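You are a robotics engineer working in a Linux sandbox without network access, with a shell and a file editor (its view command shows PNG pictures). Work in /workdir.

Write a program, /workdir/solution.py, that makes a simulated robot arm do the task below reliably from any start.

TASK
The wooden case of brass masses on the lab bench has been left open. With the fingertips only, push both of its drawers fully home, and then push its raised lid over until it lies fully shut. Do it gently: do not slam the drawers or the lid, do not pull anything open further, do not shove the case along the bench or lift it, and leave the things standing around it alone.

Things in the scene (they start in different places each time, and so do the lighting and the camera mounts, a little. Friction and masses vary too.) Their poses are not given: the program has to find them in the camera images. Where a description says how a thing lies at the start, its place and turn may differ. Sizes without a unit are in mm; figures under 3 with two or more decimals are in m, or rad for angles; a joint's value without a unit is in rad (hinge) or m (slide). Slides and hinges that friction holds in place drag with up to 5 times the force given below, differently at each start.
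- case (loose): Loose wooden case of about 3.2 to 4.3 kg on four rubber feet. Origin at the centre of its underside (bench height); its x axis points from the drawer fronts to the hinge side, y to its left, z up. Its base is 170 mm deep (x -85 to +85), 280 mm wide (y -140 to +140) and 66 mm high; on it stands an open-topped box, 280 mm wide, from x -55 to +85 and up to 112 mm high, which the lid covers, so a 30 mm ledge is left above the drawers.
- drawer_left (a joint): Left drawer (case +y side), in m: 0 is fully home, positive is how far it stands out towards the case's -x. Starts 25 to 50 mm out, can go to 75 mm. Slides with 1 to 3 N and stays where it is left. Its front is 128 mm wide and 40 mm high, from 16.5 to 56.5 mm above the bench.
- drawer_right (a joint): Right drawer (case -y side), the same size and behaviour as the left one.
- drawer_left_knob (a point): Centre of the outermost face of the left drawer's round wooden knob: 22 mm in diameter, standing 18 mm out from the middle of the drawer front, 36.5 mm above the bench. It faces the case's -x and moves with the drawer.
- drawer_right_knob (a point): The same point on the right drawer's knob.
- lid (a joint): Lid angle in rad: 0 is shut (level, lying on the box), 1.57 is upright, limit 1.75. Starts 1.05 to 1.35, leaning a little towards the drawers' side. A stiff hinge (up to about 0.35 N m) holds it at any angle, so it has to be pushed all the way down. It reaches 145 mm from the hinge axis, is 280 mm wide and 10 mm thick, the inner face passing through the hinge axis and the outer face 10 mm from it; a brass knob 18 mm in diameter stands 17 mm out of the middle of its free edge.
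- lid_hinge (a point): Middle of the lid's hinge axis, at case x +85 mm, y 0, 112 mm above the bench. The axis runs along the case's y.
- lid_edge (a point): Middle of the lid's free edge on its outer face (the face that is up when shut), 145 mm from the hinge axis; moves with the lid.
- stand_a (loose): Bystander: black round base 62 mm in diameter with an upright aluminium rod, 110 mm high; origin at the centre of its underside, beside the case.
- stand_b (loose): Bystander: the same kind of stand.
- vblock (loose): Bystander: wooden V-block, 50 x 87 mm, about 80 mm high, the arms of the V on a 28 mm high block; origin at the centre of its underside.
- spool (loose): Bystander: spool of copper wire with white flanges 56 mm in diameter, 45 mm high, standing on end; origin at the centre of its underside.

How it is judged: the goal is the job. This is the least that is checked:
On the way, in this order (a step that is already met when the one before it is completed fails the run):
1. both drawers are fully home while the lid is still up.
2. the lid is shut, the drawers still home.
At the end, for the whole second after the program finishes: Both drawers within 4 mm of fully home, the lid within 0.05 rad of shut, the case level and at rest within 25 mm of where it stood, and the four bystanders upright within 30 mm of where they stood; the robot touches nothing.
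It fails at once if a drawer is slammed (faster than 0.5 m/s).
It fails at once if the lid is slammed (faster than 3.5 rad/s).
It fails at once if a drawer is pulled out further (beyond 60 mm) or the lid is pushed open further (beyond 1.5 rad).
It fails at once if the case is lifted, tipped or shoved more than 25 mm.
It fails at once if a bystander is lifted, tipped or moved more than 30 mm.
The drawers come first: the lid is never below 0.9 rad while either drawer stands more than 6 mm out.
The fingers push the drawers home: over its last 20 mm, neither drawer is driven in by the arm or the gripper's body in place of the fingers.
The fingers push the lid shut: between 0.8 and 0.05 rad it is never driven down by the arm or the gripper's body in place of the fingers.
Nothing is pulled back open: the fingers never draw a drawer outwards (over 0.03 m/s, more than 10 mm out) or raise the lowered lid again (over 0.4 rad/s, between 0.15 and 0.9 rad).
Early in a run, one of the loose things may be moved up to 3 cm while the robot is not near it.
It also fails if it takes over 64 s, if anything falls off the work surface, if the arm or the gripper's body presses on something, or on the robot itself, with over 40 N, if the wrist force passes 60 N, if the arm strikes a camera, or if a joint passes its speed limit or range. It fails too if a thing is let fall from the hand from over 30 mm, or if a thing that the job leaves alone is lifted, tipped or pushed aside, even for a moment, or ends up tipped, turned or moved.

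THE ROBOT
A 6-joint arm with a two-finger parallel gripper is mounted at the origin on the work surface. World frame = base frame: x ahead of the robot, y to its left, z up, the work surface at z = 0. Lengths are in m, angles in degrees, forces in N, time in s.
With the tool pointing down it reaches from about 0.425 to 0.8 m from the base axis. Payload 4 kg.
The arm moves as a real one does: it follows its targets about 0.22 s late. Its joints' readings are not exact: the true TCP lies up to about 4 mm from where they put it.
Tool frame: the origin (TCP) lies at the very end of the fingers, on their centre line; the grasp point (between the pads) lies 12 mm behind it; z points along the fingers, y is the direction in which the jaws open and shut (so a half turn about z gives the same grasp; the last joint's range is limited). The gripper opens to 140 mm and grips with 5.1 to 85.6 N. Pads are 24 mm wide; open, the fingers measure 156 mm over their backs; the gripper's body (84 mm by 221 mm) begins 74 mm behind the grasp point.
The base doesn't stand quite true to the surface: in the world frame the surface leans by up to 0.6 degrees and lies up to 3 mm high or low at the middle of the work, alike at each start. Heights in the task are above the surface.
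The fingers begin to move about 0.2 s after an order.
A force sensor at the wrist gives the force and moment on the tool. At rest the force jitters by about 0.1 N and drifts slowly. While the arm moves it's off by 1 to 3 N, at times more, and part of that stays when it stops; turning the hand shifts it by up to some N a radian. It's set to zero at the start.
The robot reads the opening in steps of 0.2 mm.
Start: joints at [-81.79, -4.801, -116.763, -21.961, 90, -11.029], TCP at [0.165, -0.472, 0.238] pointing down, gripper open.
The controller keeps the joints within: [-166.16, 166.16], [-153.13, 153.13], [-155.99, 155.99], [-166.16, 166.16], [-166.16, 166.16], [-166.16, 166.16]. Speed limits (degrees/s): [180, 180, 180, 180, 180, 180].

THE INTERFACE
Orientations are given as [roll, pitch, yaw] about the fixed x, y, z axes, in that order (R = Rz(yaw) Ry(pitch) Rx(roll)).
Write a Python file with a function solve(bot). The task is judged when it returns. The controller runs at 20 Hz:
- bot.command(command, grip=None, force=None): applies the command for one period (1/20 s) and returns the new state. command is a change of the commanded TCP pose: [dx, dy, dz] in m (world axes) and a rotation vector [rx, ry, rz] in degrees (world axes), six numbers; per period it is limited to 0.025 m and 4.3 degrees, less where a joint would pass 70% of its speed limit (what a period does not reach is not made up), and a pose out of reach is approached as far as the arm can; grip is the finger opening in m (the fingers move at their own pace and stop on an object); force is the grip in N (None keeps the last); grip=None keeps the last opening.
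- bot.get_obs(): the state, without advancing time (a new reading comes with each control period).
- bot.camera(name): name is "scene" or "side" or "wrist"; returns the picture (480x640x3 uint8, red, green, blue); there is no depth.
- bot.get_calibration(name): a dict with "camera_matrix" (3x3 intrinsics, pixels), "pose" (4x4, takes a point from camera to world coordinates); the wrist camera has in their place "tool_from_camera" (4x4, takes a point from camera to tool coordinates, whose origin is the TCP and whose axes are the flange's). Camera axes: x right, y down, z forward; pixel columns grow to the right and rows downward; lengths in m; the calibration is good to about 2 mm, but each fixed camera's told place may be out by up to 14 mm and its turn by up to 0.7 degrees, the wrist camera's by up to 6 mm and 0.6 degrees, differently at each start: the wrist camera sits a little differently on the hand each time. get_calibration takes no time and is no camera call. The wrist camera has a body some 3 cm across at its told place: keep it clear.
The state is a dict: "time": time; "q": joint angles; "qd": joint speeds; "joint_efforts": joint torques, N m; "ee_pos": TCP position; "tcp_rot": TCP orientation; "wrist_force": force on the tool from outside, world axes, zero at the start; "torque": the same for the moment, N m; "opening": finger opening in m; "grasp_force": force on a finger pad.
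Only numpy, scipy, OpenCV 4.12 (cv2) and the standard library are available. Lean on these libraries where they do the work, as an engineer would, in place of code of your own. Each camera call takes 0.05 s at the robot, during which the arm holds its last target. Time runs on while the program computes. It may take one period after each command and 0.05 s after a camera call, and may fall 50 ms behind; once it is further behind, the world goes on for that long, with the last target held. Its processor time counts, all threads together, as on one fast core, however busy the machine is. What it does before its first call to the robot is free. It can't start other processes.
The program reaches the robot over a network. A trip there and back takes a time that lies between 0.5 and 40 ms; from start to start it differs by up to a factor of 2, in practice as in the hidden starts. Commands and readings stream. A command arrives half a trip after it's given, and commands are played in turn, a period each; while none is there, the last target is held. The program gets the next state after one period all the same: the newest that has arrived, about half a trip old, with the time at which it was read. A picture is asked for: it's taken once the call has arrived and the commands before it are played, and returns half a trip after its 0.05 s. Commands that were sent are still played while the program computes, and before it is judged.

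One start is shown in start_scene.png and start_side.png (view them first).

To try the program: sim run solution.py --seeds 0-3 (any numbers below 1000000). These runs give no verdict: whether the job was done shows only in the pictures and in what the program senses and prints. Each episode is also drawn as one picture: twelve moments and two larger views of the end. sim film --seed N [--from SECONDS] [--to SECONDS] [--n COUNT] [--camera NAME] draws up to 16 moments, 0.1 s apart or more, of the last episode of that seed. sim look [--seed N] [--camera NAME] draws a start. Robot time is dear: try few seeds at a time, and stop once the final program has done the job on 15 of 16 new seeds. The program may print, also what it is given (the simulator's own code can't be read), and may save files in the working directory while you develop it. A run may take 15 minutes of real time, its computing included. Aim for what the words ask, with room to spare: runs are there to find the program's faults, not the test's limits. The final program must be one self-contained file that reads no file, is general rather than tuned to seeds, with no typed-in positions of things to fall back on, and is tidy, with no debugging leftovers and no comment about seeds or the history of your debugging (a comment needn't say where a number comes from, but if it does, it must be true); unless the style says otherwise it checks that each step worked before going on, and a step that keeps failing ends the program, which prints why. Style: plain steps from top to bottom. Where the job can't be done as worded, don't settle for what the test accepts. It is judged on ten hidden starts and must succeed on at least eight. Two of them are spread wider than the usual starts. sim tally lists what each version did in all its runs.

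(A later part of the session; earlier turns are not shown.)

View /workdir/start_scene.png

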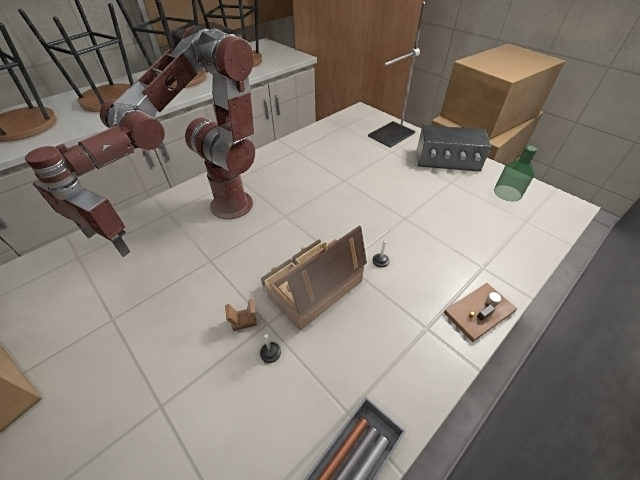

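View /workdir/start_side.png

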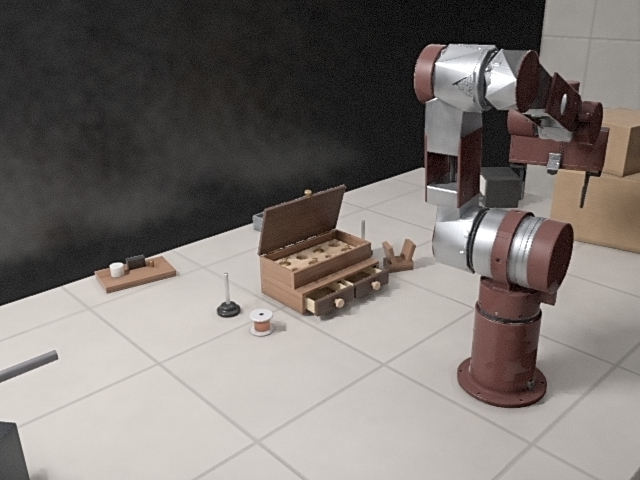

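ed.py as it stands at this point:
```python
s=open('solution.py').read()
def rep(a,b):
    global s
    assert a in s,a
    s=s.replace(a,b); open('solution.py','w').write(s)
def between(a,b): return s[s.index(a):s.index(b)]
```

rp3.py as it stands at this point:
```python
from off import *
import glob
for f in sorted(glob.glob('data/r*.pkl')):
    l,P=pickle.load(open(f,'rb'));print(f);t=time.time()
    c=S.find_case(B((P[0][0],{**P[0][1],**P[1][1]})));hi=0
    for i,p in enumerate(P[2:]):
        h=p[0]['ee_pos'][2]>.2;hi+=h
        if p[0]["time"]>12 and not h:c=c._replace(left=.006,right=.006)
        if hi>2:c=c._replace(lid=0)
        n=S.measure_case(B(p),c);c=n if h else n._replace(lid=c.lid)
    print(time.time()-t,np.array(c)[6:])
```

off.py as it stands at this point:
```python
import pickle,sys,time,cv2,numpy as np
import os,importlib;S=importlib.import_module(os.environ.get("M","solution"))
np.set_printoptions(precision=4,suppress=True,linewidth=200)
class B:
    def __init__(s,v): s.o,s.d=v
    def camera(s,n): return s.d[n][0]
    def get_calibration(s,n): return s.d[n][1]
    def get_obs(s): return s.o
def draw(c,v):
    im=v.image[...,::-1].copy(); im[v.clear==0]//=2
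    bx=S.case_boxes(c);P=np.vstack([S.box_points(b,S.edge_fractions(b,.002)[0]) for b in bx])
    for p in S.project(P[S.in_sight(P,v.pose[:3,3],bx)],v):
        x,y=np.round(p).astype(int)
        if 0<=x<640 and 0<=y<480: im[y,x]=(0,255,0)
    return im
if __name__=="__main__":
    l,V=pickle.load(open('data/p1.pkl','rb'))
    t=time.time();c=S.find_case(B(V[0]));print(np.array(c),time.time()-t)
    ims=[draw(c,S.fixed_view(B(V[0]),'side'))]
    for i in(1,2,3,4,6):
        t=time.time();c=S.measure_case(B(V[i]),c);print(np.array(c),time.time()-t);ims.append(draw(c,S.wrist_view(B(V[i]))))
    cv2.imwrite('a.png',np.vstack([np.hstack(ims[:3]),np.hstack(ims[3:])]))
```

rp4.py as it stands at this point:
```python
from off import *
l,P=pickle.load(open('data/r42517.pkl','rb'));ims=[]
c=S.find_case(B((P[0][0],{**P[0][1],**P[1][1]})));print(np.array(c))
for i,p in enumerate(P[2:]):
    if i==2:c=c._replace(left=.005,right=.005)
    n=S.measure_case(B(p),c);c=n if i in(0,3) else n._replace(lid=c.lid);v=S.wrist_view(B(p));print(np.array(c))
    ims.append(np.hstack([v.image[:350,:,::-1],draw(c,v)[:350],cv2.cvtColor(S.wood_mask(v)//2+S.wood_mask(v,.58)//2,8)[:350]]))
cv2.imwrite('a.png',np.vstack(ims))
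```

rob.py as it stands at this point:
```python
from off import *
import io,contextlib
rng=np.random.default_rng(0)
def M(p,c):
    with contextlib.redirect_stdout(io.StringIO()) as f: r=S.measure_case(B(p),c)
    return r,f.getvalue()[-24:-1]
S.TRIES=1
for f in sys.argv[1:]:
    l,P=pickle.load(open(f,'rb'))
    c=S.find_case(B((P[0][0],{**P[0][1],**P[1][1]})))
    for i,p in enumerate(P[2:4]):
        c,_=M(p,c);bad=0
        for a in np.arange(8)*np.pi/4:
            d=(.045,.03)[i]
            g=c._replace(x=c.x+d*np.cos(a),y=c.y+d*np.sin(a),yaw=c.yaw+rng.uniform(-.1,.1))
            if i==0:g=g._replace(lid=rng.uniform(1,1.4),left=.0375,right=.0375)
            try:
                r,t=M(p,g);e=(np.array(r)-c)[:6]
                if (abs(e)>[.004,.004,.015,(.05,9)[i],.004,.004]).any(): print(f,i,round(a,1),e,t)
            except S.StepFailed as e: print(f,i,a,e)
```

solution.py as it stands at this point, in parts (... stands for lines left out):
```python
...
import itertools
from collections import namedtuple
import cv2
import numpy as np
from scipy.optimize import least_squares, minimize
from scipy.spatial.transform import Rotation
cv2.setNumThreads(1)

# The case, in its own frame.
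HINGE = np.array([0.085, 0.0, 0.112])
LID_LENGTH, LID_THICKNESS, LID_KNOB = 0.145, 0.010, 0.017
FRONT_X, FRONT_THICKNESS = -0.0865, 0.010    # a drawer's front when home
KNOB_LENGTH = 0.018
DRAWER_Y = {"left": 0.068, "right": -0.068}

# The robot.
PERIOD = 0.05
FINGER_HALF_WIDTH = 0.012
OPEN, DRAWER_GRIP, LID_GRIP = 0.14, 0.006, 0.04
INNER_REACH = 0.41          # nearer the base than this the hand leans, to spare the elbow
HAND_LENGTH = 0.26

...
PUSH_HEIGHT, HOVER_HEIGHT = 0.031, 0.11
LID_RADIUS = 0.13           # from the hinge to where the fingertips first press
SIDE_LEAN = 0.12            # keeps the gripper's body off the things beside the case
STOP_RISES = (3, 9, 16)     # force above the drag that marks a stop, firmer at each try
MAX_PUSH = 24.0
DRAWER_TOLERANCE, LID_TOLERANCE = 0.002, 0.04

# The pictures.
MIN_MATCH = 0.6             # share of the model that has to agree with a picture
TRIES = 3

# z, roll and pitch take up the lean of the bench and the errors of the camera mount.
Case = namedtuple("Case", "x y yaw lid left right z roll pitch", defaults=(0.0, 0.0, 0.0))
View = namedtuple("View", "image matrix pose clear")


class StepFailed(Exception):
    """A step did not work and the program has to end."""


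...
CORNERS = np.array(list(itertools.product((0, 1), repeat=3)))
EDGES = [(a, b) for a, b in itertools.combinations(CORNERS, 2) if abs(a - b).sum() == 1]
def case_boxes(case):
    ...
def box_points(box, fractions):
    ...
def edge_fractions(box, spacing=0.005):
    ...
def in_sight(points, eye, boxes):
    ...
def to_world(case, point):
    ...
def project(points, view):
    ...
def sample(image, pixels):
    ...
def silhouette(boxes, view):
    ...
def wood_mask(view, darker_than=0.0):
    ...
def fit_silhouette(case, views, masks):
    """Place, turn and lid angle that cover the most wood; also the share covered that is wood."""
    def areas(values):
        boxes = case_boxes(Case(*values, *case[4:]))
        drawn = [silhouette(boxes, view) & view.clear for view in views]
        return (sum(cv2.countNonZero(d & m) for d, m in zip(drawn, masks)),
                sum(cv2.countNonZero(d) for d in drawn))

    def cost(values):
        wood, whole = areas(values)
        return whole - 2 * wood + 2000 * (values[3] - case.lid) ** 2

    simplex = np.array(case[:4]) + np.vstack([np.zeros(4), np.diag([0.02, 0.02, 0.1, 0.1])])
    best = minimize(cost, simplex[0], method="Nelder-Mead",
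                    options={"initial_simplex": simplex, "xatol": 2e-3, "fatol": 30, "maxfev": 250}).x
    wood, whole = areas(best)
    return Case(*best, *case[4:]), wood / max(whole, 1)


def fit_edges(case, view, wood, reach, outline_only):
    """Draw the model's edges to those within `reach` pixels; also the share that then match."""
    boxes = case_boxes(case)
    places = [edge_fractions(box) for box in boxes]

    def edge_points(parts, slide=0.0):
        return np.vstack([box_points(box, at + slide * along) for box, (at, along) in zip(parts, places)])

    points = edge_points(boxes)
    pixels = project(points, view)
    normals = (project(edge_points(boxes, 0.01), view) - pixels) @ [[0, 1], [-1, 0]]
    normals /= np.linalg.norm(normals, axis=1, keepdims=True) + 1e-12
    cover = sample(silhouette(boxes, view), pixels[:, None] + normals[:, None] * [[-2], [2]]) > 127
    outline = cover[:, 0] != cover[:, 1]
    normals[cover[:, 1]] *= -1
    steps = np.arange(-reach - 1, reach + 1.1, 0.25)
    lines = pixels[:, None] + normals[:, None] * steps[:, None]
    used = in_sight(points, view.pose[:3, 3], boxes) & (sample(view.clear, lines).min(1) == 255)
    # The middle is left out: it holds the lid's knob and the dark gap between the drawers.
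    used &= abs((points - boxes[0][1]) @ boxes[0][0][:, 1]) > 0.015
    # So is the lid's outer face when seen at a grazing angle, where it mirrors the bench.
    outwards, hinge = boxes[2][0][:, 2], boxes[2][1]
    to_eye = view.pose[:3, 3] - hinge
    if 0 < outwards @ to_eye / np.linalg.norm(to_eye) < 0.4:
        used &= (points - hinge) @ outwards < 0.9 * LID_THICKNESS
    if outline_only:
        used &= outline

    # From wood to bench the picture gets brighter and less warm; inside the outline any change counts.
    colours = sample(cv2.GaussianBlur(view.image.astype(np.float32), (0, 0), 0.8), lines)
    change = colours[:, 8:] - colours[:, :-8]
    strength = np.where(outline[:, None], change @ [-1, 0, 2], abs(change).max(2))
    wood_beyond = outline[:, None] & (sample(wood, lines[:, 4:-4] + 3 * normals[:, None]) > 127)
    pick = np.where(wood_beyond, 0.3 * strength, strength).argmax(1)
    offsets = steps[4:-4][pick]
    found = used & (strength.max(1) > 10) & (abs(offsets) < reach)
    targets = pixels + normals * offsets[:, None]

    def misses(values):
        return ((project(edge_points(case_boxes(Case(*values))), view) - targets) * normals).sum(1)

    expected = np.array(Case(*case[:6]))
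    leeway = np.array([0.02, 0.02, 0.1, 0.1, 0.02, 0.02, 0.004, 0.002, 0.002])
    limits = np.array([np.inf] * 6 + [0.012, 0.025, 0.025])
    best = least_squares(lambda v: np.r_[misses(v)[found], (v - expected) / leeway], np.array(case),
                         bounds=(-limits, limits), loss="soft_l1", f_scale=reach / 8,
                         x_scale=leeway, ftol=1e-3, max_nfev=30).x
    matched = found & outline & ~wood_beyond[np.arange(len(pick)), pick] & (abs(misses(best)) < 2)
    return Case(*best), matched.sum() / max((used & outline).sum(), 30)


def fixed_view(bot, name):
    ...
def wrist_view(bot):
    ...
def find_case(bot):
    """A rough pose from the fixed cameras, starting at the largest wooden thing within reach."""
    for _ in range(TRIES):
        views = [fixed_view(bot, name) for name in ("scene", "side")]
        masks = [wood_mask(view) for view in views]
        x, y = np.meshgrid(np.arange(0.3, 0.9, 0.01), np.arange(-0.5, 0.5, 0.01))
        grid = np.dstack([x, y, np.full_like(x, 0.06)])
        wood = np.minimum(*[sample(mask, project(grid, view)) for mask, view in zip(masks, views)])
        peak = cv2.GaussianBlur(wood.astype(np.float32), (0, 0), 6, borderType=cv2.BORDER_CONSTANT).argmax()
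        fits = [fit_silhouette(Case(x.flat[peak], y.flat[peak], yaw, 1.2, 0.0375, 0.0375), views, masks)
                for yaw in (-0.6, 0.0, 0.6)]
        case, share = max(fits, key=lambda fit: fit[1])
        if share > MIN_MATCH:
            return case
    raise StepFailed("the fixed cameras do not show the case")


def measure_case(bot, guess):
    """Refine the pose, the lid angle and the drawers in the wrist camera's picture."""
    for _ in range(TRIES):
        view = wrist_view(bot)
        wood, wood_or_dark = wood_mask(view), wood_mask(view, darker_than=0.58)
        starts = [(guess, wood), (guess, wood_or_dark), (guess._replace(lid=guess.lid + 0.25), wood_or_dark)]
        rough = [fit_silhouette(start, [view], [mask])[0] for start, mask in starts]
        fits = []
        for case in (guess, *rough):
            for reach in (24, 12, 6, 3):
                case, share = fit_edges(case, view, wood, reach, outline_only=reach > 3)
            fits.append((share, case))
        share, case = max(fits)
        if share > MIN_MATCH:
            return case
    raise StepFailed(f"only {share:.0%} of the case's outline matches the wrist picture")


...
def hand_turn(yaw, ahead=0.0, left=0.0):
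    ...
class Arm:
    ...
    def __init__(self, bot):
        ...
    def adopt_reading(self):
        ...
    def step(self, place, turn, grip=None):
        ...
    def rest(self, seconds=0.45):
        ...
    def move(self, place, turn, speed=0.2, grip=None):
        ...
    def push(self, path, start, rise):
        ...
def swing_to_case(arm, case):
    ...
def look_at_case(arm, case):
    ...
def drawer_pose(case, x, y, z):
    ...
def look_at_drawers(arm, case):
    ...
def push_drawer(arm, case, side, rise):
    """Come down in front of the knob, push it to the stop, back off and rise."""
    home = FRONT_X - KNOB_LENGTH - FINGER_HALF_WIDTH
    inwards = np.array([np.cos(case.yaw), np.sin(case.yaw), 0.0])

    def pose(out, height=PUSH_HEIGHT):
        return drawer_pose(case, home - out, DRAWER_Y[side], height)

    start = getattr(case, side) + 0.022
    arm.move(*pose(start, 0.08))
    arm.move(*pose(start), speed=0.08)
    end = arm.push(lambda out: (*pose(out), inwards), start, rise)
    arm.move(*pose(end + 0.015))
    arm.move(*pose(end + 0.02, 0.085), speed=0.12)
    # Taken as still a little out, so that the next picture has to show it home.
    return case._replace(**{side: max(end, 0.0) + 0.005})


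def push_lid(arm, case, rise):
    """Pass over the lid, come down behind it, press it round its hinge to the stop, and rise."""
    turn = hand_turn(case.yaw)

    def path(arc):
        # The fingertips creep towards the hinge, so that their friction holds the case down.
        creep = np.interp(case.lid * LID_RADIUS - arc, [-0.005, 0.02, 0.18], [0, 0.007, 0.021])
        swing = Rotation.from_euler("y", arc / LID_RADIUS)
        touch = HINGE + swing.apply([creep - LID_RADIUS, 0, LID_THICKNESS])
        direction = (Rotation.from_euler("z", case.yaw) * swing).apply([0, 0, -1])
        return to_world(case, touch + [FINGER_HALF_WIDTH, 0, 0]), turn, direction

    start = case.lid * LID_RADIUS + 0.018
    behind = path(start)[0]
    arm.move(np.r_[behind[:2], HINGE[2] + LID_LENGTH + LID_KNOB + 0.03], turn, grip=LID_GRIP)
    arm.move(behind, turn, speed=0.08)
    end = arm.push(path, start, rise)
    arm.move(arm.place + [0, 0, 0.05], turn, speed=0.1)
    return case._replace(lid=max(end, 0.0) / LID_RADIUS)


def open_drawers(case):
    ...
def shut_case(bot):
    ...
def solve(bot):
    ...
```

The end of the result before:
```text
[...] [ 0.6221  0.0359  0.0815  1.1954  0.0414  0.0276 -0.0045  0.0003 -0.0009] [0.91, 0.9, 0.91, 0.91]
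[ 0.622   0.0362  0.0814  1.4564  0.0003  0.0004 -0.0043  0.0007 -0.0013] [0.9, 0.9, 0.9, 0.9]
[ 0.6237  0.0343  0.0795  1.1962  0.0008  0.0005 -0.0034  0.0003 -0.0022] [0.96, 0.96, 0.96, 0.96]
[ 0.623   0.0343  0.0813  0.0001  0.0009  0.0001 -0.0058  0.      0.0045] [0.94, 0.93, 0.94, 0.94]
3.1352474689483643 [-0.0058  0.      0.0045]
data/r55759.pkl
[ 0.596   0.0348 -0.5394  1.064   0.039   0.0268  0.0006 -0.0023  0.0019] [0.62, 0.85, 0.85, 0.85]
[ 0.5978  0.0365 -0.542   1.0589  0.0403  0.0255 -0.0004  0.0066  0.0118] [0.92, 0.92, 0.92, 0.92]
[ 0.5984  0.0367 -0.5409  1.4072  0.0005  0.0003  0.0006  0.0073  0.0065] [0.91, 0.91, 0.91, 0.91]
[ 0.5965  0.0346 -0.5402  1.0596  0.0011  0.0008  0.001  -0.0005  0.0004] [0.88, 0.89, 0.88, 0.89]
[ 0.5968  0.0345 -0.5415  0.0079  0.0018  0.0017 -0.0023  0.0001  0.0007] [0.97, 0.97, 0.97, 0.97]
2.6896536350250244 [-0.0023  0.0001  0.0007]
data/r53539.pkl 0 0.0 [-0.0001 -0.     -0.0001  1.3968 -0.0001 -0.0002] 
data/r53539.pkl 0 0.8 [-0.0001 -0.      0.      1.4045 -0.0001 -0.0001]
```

```bash
cd /workdir; python3 - <<'E'
from ed import *
rep('View = namedtuple','''FIT_LOW = np.array(Case(-np.inf, -np.inf, -np.inf, -0.1, -0.01, -0.01, -0.012, -0.025, -0.025))
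FIT_HIGH = np.array(Case(np.inf, np.inf, np.inf, 1.5, 0.075, 0.075, 0.012, 0.025, 0.025))
View = namedtuple''')
rep("    limits = np.array([np.inf] * 6 + [0.012, 0.025, 0.025])\n","")
rep("bounds=(-limits, limits)","bounds=(FIT_LOW, FIT_HIGH)")
rep('method="Nelder-Mead",','method="Nelder-Mead", bounds=list(zip(FIT_LOW[:4], FIT_HIGH[:4])),')
rep("""        starts = [(guess, wood), (guess, wood_or_dark), (guess._replace(lid=guess.lid + 0.25), wood_or_dark)]""","""        raised = guess._replace(lid=min(guess.lid + 0.25, 1.38))
        starts = [(guess, wood), (guess, wood_or_dark), (raised, wood_or_dark)]""")
rep("{side: max(end, 0.0) + 0.005}","{side: np.clip(end, 0.0, getattr(case, side)) + 0.005}")
rep("lid=max(end, 0.0) / LID_RADIUS","lid=np.clip(end / LID_RADIUS, 0.0, case.lid)")
rep("MIN_MATCH = 0.6 ","MIN_MATCH = 0.55")
E
ls data/r*.pkl | OMP_NUM_THREADS=1 xargs -n2 -P4 python3 rob.py > rob.out 2>&1; cat rob.out; [ -s rob.out ] || sim run solution.py --seeds 200-207
```

```text
seed 200: ran (37.86 s, 3.06 s of it while the program computed)
  peaks (forces smoothed over 0.04 s; joint_speed as a share of its limit): {'wrist_N': 21.83, 'joint_speed': 0.53}
  printed:
    case at (0.595, 0.092), turned 0.123, lid at 1.217
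    drawers 46.7 and 48.3 mm out
    push ended at 10.0 N (drag 6.8 N), 0.7 mm before the expected stop
    push ended at 10.7 N (drag 6.7 N), 2.7 mm before the expected stop
    drawers 0.8 and 0.7 mm out
    case at (0.597, 0.092), turned 0.123, lid at 1.221
    push ended at 12.9 N (drag 7.7 N), -0.4 mm before the expected stop
    case at (0.595, 0.092), turned 0.123, lid at 0.010
    done: both drawers are home and the lid is shut
seed 201: ran (36.86 s, 3.08 s of it while the program computed)
  peaks (forces smoothed over 0.04 s; joint_speed as a share of its limit): {'wrist_N': 14.62, 'joint_speed': 0.5}
  printed:
    case at (0.586, 0.038), turned 0.277, lid at 1.142
    drawers 29.4 and 36.6 mm out
    push ended at 10.0 N (drag 4.5 N), -1.3 mm before the expected stop
    push ended at 8.7 N (drag 3.4 N), -1.2 mm before the expected stop
    drawers -0.2 and -0.4 mm out
    case at (0.585, 0.038), turned 0.277, lid at 1.138
    push ended at 5.9 N (drag 1.4 N), -0.2 mm before the expected stop
    case at (0.585, 0.038), turned 0.279, lid at -0.024
    done: both drawers are home and the lid is shut
seed 202: ran (38.94 s, 2.98 s of it while the program computed)
  peaks (forces smoothed over 0.04 s; joint_speed as a share of its limit): {'wrist_N': 20.59, 'joint_speed': 0.54}
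  printed:
    case at (0.604, -0.101), turned 0.006, lid at 1.206
    drawers 36.6 and 24.7 mm out
    push ended at 11.3 N (drag 6.3 N), -5.5 mm before the expected stop
    push ended at 8.5 N (drag 3.7 N), -4.2 mm before the expected stop
    drawers 0.2 and 0.1 mm out
    case at (0.605, -0.101), turned 0.007, lid at 1.218
    push ended at 12.3 N (drag 7.5 N), -1.4 mm before the expected stop
    case at (0.603, -0.101), turned 0.006, lid at -0.018
    done: both drawers are home and the lid is shut
seed 203: ran (38.57 s, 3.07 s of it while the program computed)
  peaks (forces smoothed over 0.04 s; joint_speed as a share of its limit): {'wrist_N': 20.63, 'joint_speed': 0.56}
  printed:
    case at (0.627, 0.012), turned -0.142, lid at 1.131
    drawers 42.6 and 43.0 mm out
    push ended at 11.1 N (drag 7.5 N), -2.3 mm before the expected stop
    push ended at 8.1 N (drag 3.8 N), -1.3 mm before the expected stop
    drawers 0.1 and -0.4 mm out
    case at (0.627, 0.012), turned -0.143, lid at 1.141
    push ended at 13.0 N (drag 9.2 N), -0.7 mm before the expected stop
    case at (0.626, 0.012), turned -0.143, lid at -0.013
    done: both drawers are home and the lid is shut
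seed 204: ran (38.9 s, 2.99 s of it while the program computed)
  peaks (forces smoothed over 0.04 s; joint_speed as a share of its limit): {'wrist_N': 23.71, 'joint_speed': 0.51}
  printed:
    case at (0.573, 0.193), turned 0.131, lid at 1.173
    drawers 41.5 and 42.5 mm out
    push ended at 6.0 N (drag 2.4 N), -2.3 mm before the expected stop
    push ended at 6.9 N (drag 3.1 N), -0.7 mm before the expected stop
    drawers -0.2 and -0.7 mm out
    case at (0.573, 0.193), turned 0.131, lid at 1.176
    push ended at 14.2 N (drag 9.1 N), -0.3 mm before the expected stop
    case at (0.573, 0.193), turned 0.132, lid at -0.010
    done: both drawers are home and the lid is shut
seed 205: ran (35.72 s, 2.96 s of it while the program computed)
  peaks (forces smoothed over 0.04 s; joint_speed as a share of its limit): {'wrist_N': 16.15, 'joint_speed': 0.52}
  printed:
    case at (0.578, -0.169), turned -0.229, lid at 1.268
    drawers 37.0 and 32.3 mm out
    push ended at 7.9 N (drag 3.0 N), 3.8 mm before the expected stop
    push ended at 8.9 N (drag 5.6 N), 4.2 mm before the expected stop
    drawers 0.1 and -0.2 mm out
    case at (0.579, -0.169), turned -0.230, lid at 1.266
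    push ended at 12.5 N (drag 9.5 N), -1.9 mm before the expected stop
    case at (0.578, -0.169), turned -0.233, lid at -0.005
    done: both drawers are home and the lid is shut
seed 206: ran (36.28 s, 3.14 s of it while the program computed)
  peaks (forces smoothed over 0.04 s; joint_speed as a share of its limit): {'wrist_N': 21.11, 'joint_speed': 0.52}
  printed:
    case at (0.600, 0.022), turned -0.018, lid at 1.166
    drawers 31.3 and 31.1 mm out
    push ended at 12.3 N (drag 7.4 N), 0.0 mm before the expected stop
    push ended at 6.4 N (drag 2.0 N), 2.4 mm before the expected stop
    drawers -0.0 and -0.5 mm out
    case at (0.601, 0.022), turned -0.016, lid at 1.170
    push ended at 8.8 N (drag 5.5 N), -0.4 mm before the expected stop
    case at (0.600, 0.023), turned -0.018, lid at -0.006
    done: both drawers are home and the lid is shut
seed 207: ran (34.98 s, 3.37 s of it while the program computed)
  peaks (forces smoothed over 0.04 s; joint_speed as a share of its limit): {'wrist_N': 14.69, 'joint_speed': 0.53}
  printed:
    case at (0.617, -0.082), turned 0.089, lid at 1.198
    drawers 36.3 and 35.6 mm out
    push ended at 7.5 N (drag 2.6 N), 4.6 mm before the expected stop
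    push ended at 9.6 N (drag 5.7 N), 4.5 mm before the expected stop
    drawers -1.2 and -1.3 mm out
    case at (0.632, -0.082), turned 0.084, lid at 1.135
    push ended at 7.2 N (drag 3.5 N), -0.6 mm before the expected stop
    case at (0.615, -0.083), turned 0.086, lid at -0.015
    done: both drawers are home and the lid is shut
seed 200 drawn, picture: /workdir/pics/film_27_200.png
seed 201 drawn, picture: /workdir/pics/film_27_201.png
seed 202 drawn, picture: /workdir/pics/film_27_202.png
seed 203 drawn, picture: /workdir/pics/film_27_203.png
seed 204 drawn, picture: /workdir/pics/film_27_204.png
seed 205 drawn, picture: /workdir/pics/film_27_205.png
seed 206 drawn, picture: /workdir/pics/film_27_206.png
seed 207 drawn, picture: /workdir/pics/film_27_207.png
8 run
```

```bash
cd /workdir; cat solution.py rec.txt | sed 's/^        share, case = max(fits)/        print(*[(round(float(s),2),np.round(c,3).tolist()) for s,c in fits],sep="\\n")\n&/; s/^    turn = hand_turn(case.yaw)$/    raise StepFailed("dev")/' > dev.py; sim run dev.py --seeds 207; sed -i "s#'data/r42517.pkl'#sys.argv[1]#" rp4.py; python3 rp4.py $(ls -t data/r*.pkl|head -1)
```

View /workdir/a.png

```text
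seed 207: ran (22.82 s, 2.72 s of it while the program computed)
  peaks (forces smoothed over 0.04 s; joint_speed as a share of its limit): {'wrist_N': 14.6, 'joint_speed': 0.23}
  printed:
    (0.67, [0.62, -0.082, 0.089, 1.14, 0.041, 0.04, 0.003, 0.006, 0.025])
    (0.82, [0.616, -0.082, 0.089, 1.197, 0.036, 0.035, 0.002, 0.006, 0.004])
    (0.83, [0.617, -0.082, 0.089, 1.198, 0.036, 0.036, 0.002, 0.006, 0.001])
    (0.82, [0.617, -0.082, 0.089, 1.199, 0.036, 0.036, 0.002, 0.006, 0.002])
    case at (0.617, -0.082), turned 0.089, lid at 1.198
    (0.73, [0.616, -0.082, 0.086, 1.198, 0.036, 0.036, -0.001, -0.0, 0.002])
    (0.75, [0.616, -0.082, 0.085, 1.231, 0.036, 0.036, -0.001, 0.0, 0.002])
    (0.73, [0.616, -0.083, 0.086, 1.246, 0.036, 0.036, -0.001, 0.0, 0.002])
    (0.73, [0.616, -0.083, 0.086, 1.427, 0.036, 0.036, -0.001, 0.0, 0.002])
    drawers 36.3 and 35.6 mm out
    push ended at 7.5 N (drag 2.6 N), 4.6 mm before the expected stop
    push ended at 9.3 N (drag 5.8 N), 4.5 mm before the expected stop
    (0.75, [0.616, -0.086, 0.085, 1.198, -0.001, -0.001, 0.005, 0.001, 0.001])
    (0.72, [0.616, -0.087, 0.088, 1.204, -0.001, -0.001, 0.008, 0.001, -0.0])
    (0.73, [0.616, -0.089, 0.089, 1.183, -0.001, -0.001, 0.011, -0.001, -0.0])
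    (0.73, [0.616, -0.089, 0.089, 1.365, -0.001, -0.001, 0.011, -0.001, -0.0])
    drawers -0.8 and -1.2 mm out
    (0.74, [0.632, -0.081, 0.086, 1.144, 0.015, 0.014, 0.003, 0.004, -0.025])
    (0.72, [0.632, -0.081, 0.086, 1.144, 0.015, 0.014, 0.003, 0.003, -0.025])
    (0.73, [0.632, -0.081, 0.086, 1.144, 0.015, 0.014, 0.003, 0.003, -0.025])
    (0.72, [0.632, -0.081, 0.085, 1.144, 0.015, 0.014, 0.003, 0.003, -0.024])
    case at (0.632, -0.081), turned 0.086, lid at 1.144
    stopped: dev
    data/r43321.pkl
seed 207 drawn, picture: /workdir/pics/film_28_207.png
1 run
[ 0.6177 -0.0746  0.1604  1.1947  0.0375  0.0375  0.      0.      0.    ]
[ 0.6168 -0.0819  0.0893  1.1982  0.0362  0.0358  0.0017  0.0063  0.0014]
[ 0.616  -0.0825  0.0852  1.1982  0.0363  0.0356 -0.001   0.0002  0.0016]
[ 0.6156 -0.0859  0.0858  1.1982 -0.0008 -0.0012  0.0057  0.001   0.0006]
[ 0.6184 -0.0825  0.0857  1.1961  0.0017  0.0008  0.002   0.0017 -0.0014]
```

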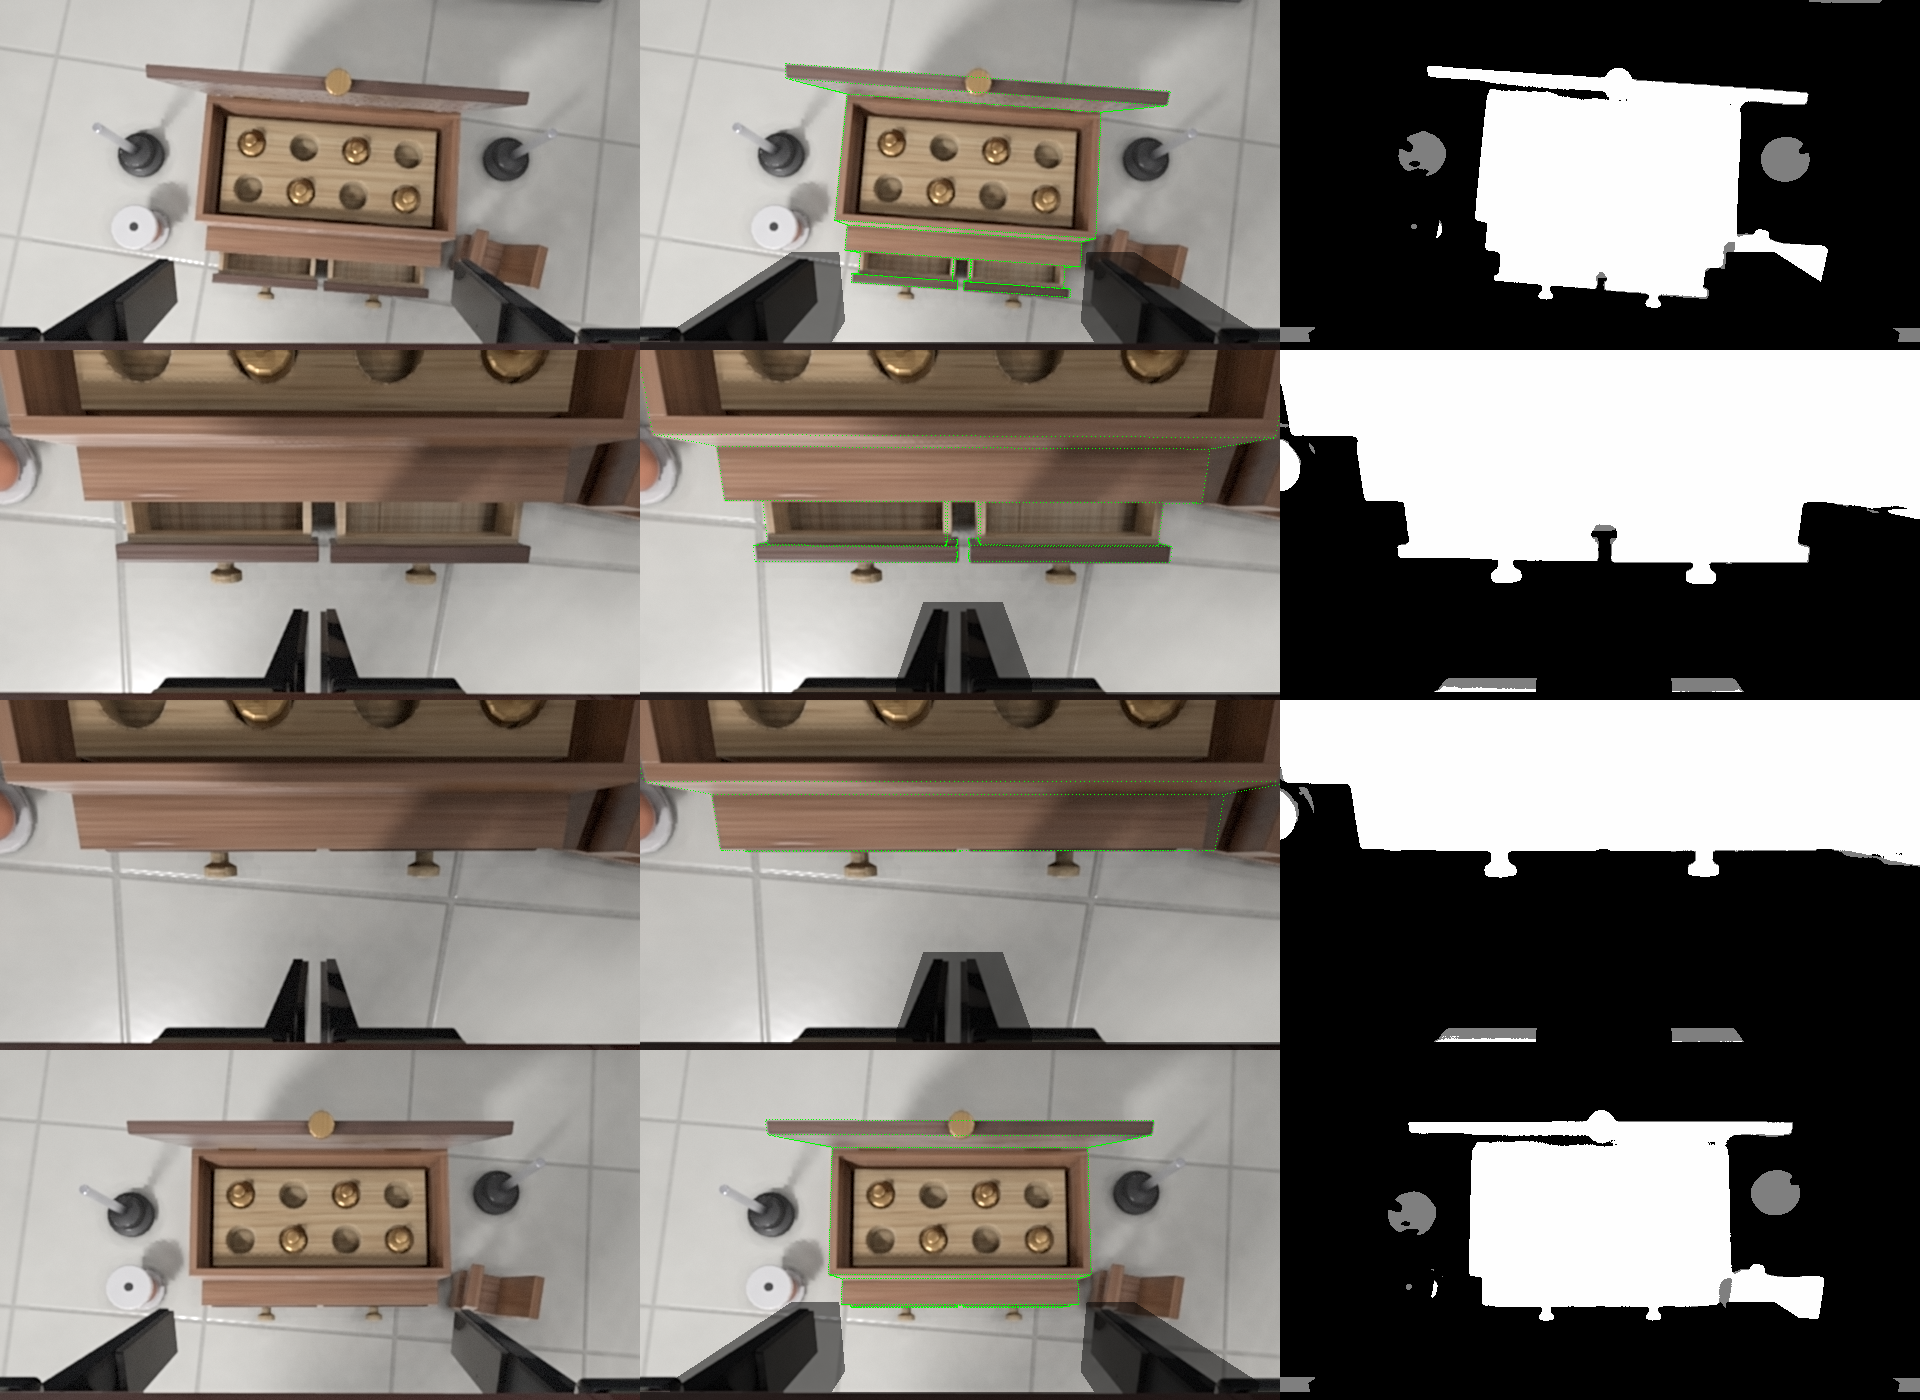

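```bash
cd /workdir; python3 - <<'E'
from ed import *
rep(between("    # So is the lid's outer","    if outline_only:"),"""    # Seen at a grazing angle the lid's faces mirror the bench, so only its free edge is trusted.
    lid_turn, hinge = boxes[2][:2]
    on_lid, eye = (points - hinge) @ lid_turn, (view.pose[:3, 3] - hinge) @ lid_turn
    if abs(eye[2]) < 0.4 * np.linalg.norm(eye):
        used &= (on_lid[:, 2] < -0.001) | (on_lid[:, 0] < 0.001 - LID_LENGTH)
        used &= (eye[2] < 0) | (on_lid[:, 2] < 0.9 * LID_THICKNESS)
""")
rep("""        for case in (guess, *rough):
            for reach in (24, 12, 6, 3):
""","""        for case, reaches in [(guess, (4, 3, 3))] + [(start, (24, 12, 6, 3)) for start in (guess, *rough)]:
            for reach in reaches:
""")
E
export OMP_NUM_THREADS=1; sed 's/^        share, case = max(fits)/&;print(np.round(case,4),[(round(float(s),2),round(1000*(c.x-case.x))) for s,c in fits])/' solution.py > sol0.py; M=sol0 python3 rp3.py & ls data/r*.pkl | xargs -n3 -P3 python3 rob.py > rob.out 2>&1; wait; cat rob.out
```

```text
data/r29184.pkl
[ 0.6159  0.0238  0.1532  1.314   0.0307  0.0313  0.002   0.0037 -0.0002] [(0.28, 5), (0.92, 0), (0.92, 0), (0.92, 0), (0.92, 0)]
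[ 0.6172  0.0246  0.1505  1.313   0.0329  0.0329  0.0026  0.0003 -0.0038] [(0.92, 0), (0.9, 0), (0.92, 0), (0.91, 0), (0.91, 0)]
[ 0.617   0.025   0.15    1.3004  0.0071  0.0049  0.0026  0.0004 -0.0012] [(0.9, 0), (0.9, 0), (0.91, 0), (0.91, 0), (0.91, 0)]
[ 0.6173  0.0244  0.1502  1.3819  0.0007  0.005   0.0027 -0.0001 -0.0027] [(0.76, 0), (0.91, 0), (0.92, 0), (0.91, 0), (0.91, 0)]
[ 0.6172  0.0251  0.1502  1.4026  0.0004  0.0004  0.0028  0.0005 -0.0037] [(0.57, 0), (0.93, 0), (0.93, 0), (0.93, 0), (0.93, 0)]
[ 0.6163  0.0239  0.1524  1.3153  0.0004  0.0002  0.002   0.0037 -0.0006] [(0.95, 0), (0.95, 0), (0.95, 0), (0.95, 0), (0.95, 0)]
[0.6163 0.0239 0.1516 0.0871 0.0008 0.0007 0.0003 0.0004 0.0006] [(0.96, 0), (0.96, 0), (0.96, 0), (0.96, 0), (0.96, 0)]
[ 0.6165  0.0238  0.152  -0.0184  0.0012  0.0008  0.0016  0.0004 -0.0058] [(0.94, 0), (0.96, 0), (0.96, 0), (0.96, 0), (0.96, 0)]
4.276721954345703 [ 0.0016  0.0004 -0.0058]
data/r29722.pkl
[ 0.596   0.0122  0.1989  1.3348  0.0366  0.0487 -0.0009  0.0016 -0.0038] [(0.24, 1), (0.96, 0), (0.96, 0), (0.96, 0), (0.96, 0)]
[0.5957 0.0133 0.1976 1.3982 0.0371 0.0493 0.     0.0012 0.0007] [(0.95, 0), (0.96, 0), (0.96, 0), (0.96, 0), (0.96, 0)]
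[ 0.5955  0.0135  0.1963  1.3348  0.0003 -0.      0.0004 -0.0001  0.0011] [(0.46, -1), (0.96, 0), (0.96, 0), (0.96, 0), (0.96, 0)]
[ 0.5956  0.0118  0.1981  1.3368 -0.0004 -0.0006 -0.0005  0.0002 -0.0011] [(0.95, 0), (0.97, 0), (0.97, 0), (0.97, 0), (0.97, 0)]
[ 0.5957  0.0119  0.1991  0.0144  0.0001  0.     -0.0028  0.0005  0.0054] [(0.96, 0), (0.96, 0), (0.95, 0), (0.95, 0), (0.95, 0)]
2.7302732467651367 [-0.0028  0.0005  0.0054]
data/r42517.pkl
[ 0.6013 -0.0051 -0.0784  1.076   0.0337  0.0258  0.0017  0.0091 -0.0003] [(0.28, -5), (0.84, 0), (0.84, 0), (0.83, 0), (0.83, 0)]
[ 0.6019 -0.005  -0.0817  1.076   0.0359  0.026   0.0032  0.007  -0.0057] [(0.6, 0), (0.7, 0), (0.69, 0), (0.3, -15), (0.3, -15)]
[ 0.6012 -0.0047 -0.0826  1.0266  0.0004 -0.0003  0.0028 -0.0006  0.0016] [(0.26, 1), (0.74, 1), (0.78, 0), (0.48, -13), (0.48, -13)]
[ 0.6021 -0.0053 -0.0791  1.0807  0.0013  0.0007  0.0021  0.0081 -0.0058] [(0.94, 0), (0.94, 0), (0.92, -2), (0.91, -2), (0.92, -2)]
2.310537338256836 [ 0.0021  0.0081 -0.0058]
data/r42595.pkl
[ 0.5835 -0.0213  0.0162  1.1444  0.0454  0.0431 -0.0024 -0.001  -0.001 ] [(0.18, -6), (0.9, 0), (0.9, 0), (0.9, 0), (0.9, 0)]
[ 0.5827 -0.0198  0.0166  1.1708  0.0474  0.0442 -0.0008  0.     -0.0046] [(0.74, 0), (0.92, 0), (0.93, 0), (0.95, 0), (0.95, 0)]
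[ 0.5825 -0.0194  0.0165  1.1718  0.0004 -0.     -0.0009  0.     -0.0024] [(0.55, 0), (0.93, 0), (0.93, 0), (0.93, 0), (0.93, 0)]
[ 0.5843 -0.0211  0.0167  1.1467  0.0007  0.0011 -0.002  -0.0003 -0.0081] [(0.95, 0), (0.95, 0), (0.95, 0), (0.95, 0), (0.95, 0)]
[ 0.5834 -0.0211  0.0169 -0.0038  0.0003  0.0004 -0.004  -0.0001  0.001 ] [(0.9, 0), (0.96, 0), (0.96, 0), (0.96, 0), (0.96, 0)]
2.839296579360962 [-0.004  -0.0001  0.001 ]
data/r43321.pkl
[ 0.6164 -0.0819  0.0889  1.1988  0.0358  0.0355  0.0017  0.0059  0.0025] [(0.59, 5), (0.86, 0), (0.87, 0), (0.86, 0), (0.86, 0)]
[ 0.616  -0.0824  0.0856  1.1988  0.0363  0.0357 -0.001   0.0001  0.0018] [(0.62, 0), (0.74, 0), (0.7, 0), (0.73, 0), (0.73, 0)]
[ 0.6157 -0.0875  0.0877  1.2546 -0.0012 -0.0013  0.0085  0.0004 -0.0003] [(0.22, 0), (0.75, 0), (0.76, 0), (0.75, 0), (0.75, 0)]
[ 0.6172 -0.0824  0.0886  1.2015  0.0003 -0.0002  0.0018  0.0059  0.0001] [(0.79, 0), (0.93, 0), (0.92, 0), (0.92, 0), (0.92, 0)]
2.3890321254730225 [0.0018 0.0059 0.0001]
data/r44380.pkl
[ 0.5947 -0.0083 -0.3481  1.2512  0.0457  0.0247 -0.0014  0.0018 -0.0003] [(0.82, 0), (0.87, 0), (0.87, 0), (0.87, 0), (0.87, 0)]
[ 0.5945 -0.008  -0.3486  1.3077  0.0473  0.0269 -0.0023  0.0005 -0.0054] [(0.66, 0), (0.83, 0), (0.83, 0), (0.84, 0), (0.84, 0)]
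[ 0.5947 -0.0077 -0.3491  1.2766  0.0007  0.0003 -0.0018 -0.0002 -0.0053] [(0.47, 0), (0.95, 0), (0.96, 0), (0.95, 0), (0.95, 0)]
[ 0.5952 -0.009  -0.3479  1.2557  0.0009  0.0011 -0.0011  0.0008 -0.0057] [(0.95, 0), (0.94, 0), (0.94, 0), (0.94, 0), (0.94, 0)]
[ 0.5947 -0.0087 -0.3478  0.0055  0.0011  0.0009 -0.0033  0.0007  0.0036] [(0.91, 0), (0.91, 0), (0.91, 0), (0.91, 0), (0.91, 0)]
2.9029834270477295 [-0.0033  0.0007  0.0036]
data/r48142.pkl
[ 0.6139 -0.0783 -0.1812  1.2672  0.0284  0.0373  0.0035  0.0018  0.0076] [(0.14, 7), (0.68, 0), (0.64, -37), (0.64, -29), (0.91, 0)]
[ 0.6164 -0.0776 -0.1818  1.2672  0.0293  0.0375  0.0035  0.007   0.0019] [(0.94, 0), (0.94, 0), (0.94, 0), (0.94, 0), (0.94, 0)]
[ 0.6167 -0.0771 -0.1832  1.2967  0.0006  0.0002  0.0038  0.      0.0003] [(0.46, 0), (0.96, 0), (0.96, 0), (0.96, 0), (0.96, 0)]
[ 0.6148 -0.0785 -0.1812  1.2745 -0.0001 -0.0001  0.0039  0.0017 -0.    ] [(0.91, 0), (0.91, 0), (0.91, 0), (0.91, 0), (0.91, 0)]
[ 0.6156 -0.0786 -0.1805  0.0029  0.0012  0.0009  0.0013  0.0001  0.0038] [(0.94, 0), (0.93, -1), (0.93, -1), (0.93, -1), (0.93, -1)]
2.9635820388793945 [0.0013 0.0001 0.0038]
data/r53539.pkl
[ 0.6233  0.0346  0.0817  1.1956  0.0402  0.0277 -0.0043 -0.0001  0.0001] [(0.13, -20), (0.88, 0), (0.89, 0), (0.89, 0), (0.88, 0)]
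[ 0.6222  0.0357  0.0809  1.2611  0.041   0.0272 -0.0045 -0.     -0.0034] [(0.64, 0), (0.8, 0), (0.79, 0), (0.81, 0), (0.81, 0)]
[ 0.6221  0.0359  0.0814  1.1961  0.0414  0.0276 -0.0045  0.0003 -0.0009] [(0.78, 0), (0.91, 0), (0.91, 0), (0.91, 0), (0.91, 0)]
[ 0.622   0.0362  0.0812  1.3779  0.0003  0.0004 -0.0043  0.0006 -0.001 ] [(0.52, 0), (0.9, 0), (0.9, 0), (0.9, 0), (0.9, 0)]
[ 0.6235  0.0343  0.0795  1.1958  0.0007  0.0004 -0.0037  0.0007 -0.0014] [(0.95, 0), (0.95, 0), (0.95, 0), (0.95, 0), (0.95, 0)]
[ 0.623   0.0342  0.0814  0.0011  0.0009  0.0001 -0.0058  0.      0.0043] [(0.92, 0), (0.94, 0), (0.94, 0), (0.94, 0), (0.94, 0)]
3.3489010334014893 [-0.0058  0.      0.0043]
data/r55759.pkl
[ 0.596   0.0348 -0.5395  1.064   0.039   0.0268  0.0006 -0.0022  0.0019] [(0.29, 4), (0.65, -10), (0.85, 0), (0.85, 0), (0.85, 0)]
[ 0.5977  0.0365 -0.542   1.064   0.0403  0.0255 -0.0005  0.0056  0.0121] [(0.86, 0), (0.92, 0), (0.92, 0), (0.92, 0), (0.92, 0)]
[ 0.5984  0.0367 -0.5407  1.0889  0.0005  0.0004  0.0006  0.0082  0.0064] [(0.35, -1), (0.9, 0), (0.91, 0), (0.91, 0), (0.91, 0)]
[ 0.5965  0.0346 -0.5403  1.0597  0.0011  0.0008  0.001  -0.0005  0.0004] [(0.87, 0), (0.89, 0), (0.89, 0), (0.88, 0), (0.88, 0)]
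[ 0.5968  0.0345 -0.5415  0.0081  0.0018  0.0016 -0.0023  0.0001  0.0009] [(0.97, 0), (0.97, 0), (0.97, 0), (0.97, 0), (0.97, 0)]
2.8716392517089844 [-0.0023  0.0001  0.0009]
data/r53539.pkl 0 0.7853981633974483 only 47% of the case's outline matches the wrist picture
```

```bash
cd /workdir; cat > sil.py <<'E'
from off import *
import glob
for f in sorted(glob.glob('data/r*.pkl')):
    l,P=pickle.load(open(f,'rb'))
    g=S.find_case(B((P[0][0],{**P[0][1],**P[1][1]})));c=S.measure_case(B(P[2]),g);v=S.wrist_view(B(P[2]))
    print(f,round(c.lid,2),*[(np.array(r)-c)[[0,3]].round(3) for r in [g]+[S.fit_silhouette(s,[v],[S.wood_mask(v,d)])[0] for s,d in((g,0),(g,.58),(g._replace(lid=1.38),.58),(g._replace(lid=1.38),.75))]])
E
python3 sil.py
```

```text
data/r29184.pkl 1.31 [0.009 0.042] [ 0.005 -0.038] [ 0.004 -0.03 ] [ 0.004 -0.03 ] [-0.001  0.011]
data/r29722.pkl 1.33 [ 0.007 -0.146] [ 0.002 -0.094] [-0.001 -0.016] [-0.001 -0.016] [-0.027  0.165]
data/r42517.pkl 1.08 [-0.003  0.074] [-0.007  0.054] [-0.007  0.056] [-0.007  0.047] [-0.015  0.098]
data/r42595.pkl 1.14 [-0.001  0.073] [-0.006  0.015] [-0.008  0.029] [-0.007  0.025] [-0.021  0.116]
data/r43321.pkl 1.2 [ 0.001 -0.004] [ 0.003 -0.018] [ 0.002 -0.01 ] [ 0.002 -0.012] [0.001 0.002]
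data/r44380.pkl 1.25 [-0.006  0.024] [ 0.002 -0.026] [-0.002  0.001] [-0.002 -0.   ] [-0.02   0.118]
data/r48142.pkl 1.27 [0.01  0.188] [-0.024  0.176] [-0.023  0.176] [0.002 0.002] [0.002 0.014]
data/r53539.pkl 1.2 [-0.017 -0.024] [ 0.005 -0.054] [ 0.001 -0.031] [ 0.001 -0.03 ] [-0.005  0.016]
data/r55759.pkl 1.06 [0.    0.017] [-0.006  0.053] [-0.001  0.011] [-0.001  0.011] [-0.006  0.147]
```

```bash
cd /workdir; python3 - <<'E'
from ed import *
rep('''            return case
    raise StepFailed("the fixed''','''            return case._replace(lid=START_LID)     # these cameras show the lid's angle poorly
    raise StepFailed("the fixed''')
rep("Case(x.flat[peak], y.flat[peak], yaw, 1.2, 0.0375, 0.0375)","Case(x.flat[peak], y.flat[peak], yaw, START_LID, START_OUT, START_OUT)")
rep('"right": -0.068}\n','"right": -0.068}\nSTART_LID, START_OUT = 1.2, 0.0375           # middles of the ranges in which lid and drawers start\n')
rep("min(guess.lid + 0.25, 1.38)","min(guess.lid + 0.15, 1.35)")
E
export OMP_NUM_THREADS=1; sed -i 's/lid=rng.uniform(1,1.4)/lid=1.2/' rob.py; ls data/r*.pkl | xargs -n3 -P3 python3 rob.py > rob.out 2>&1; cat rob.out; [ -s rob.out ] || sim run solution.py --seeds 300-307
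```

```text
data/r29184.pkl 1 0.7853981633974483 only 23% of the case's outline matches the wrist picture
```

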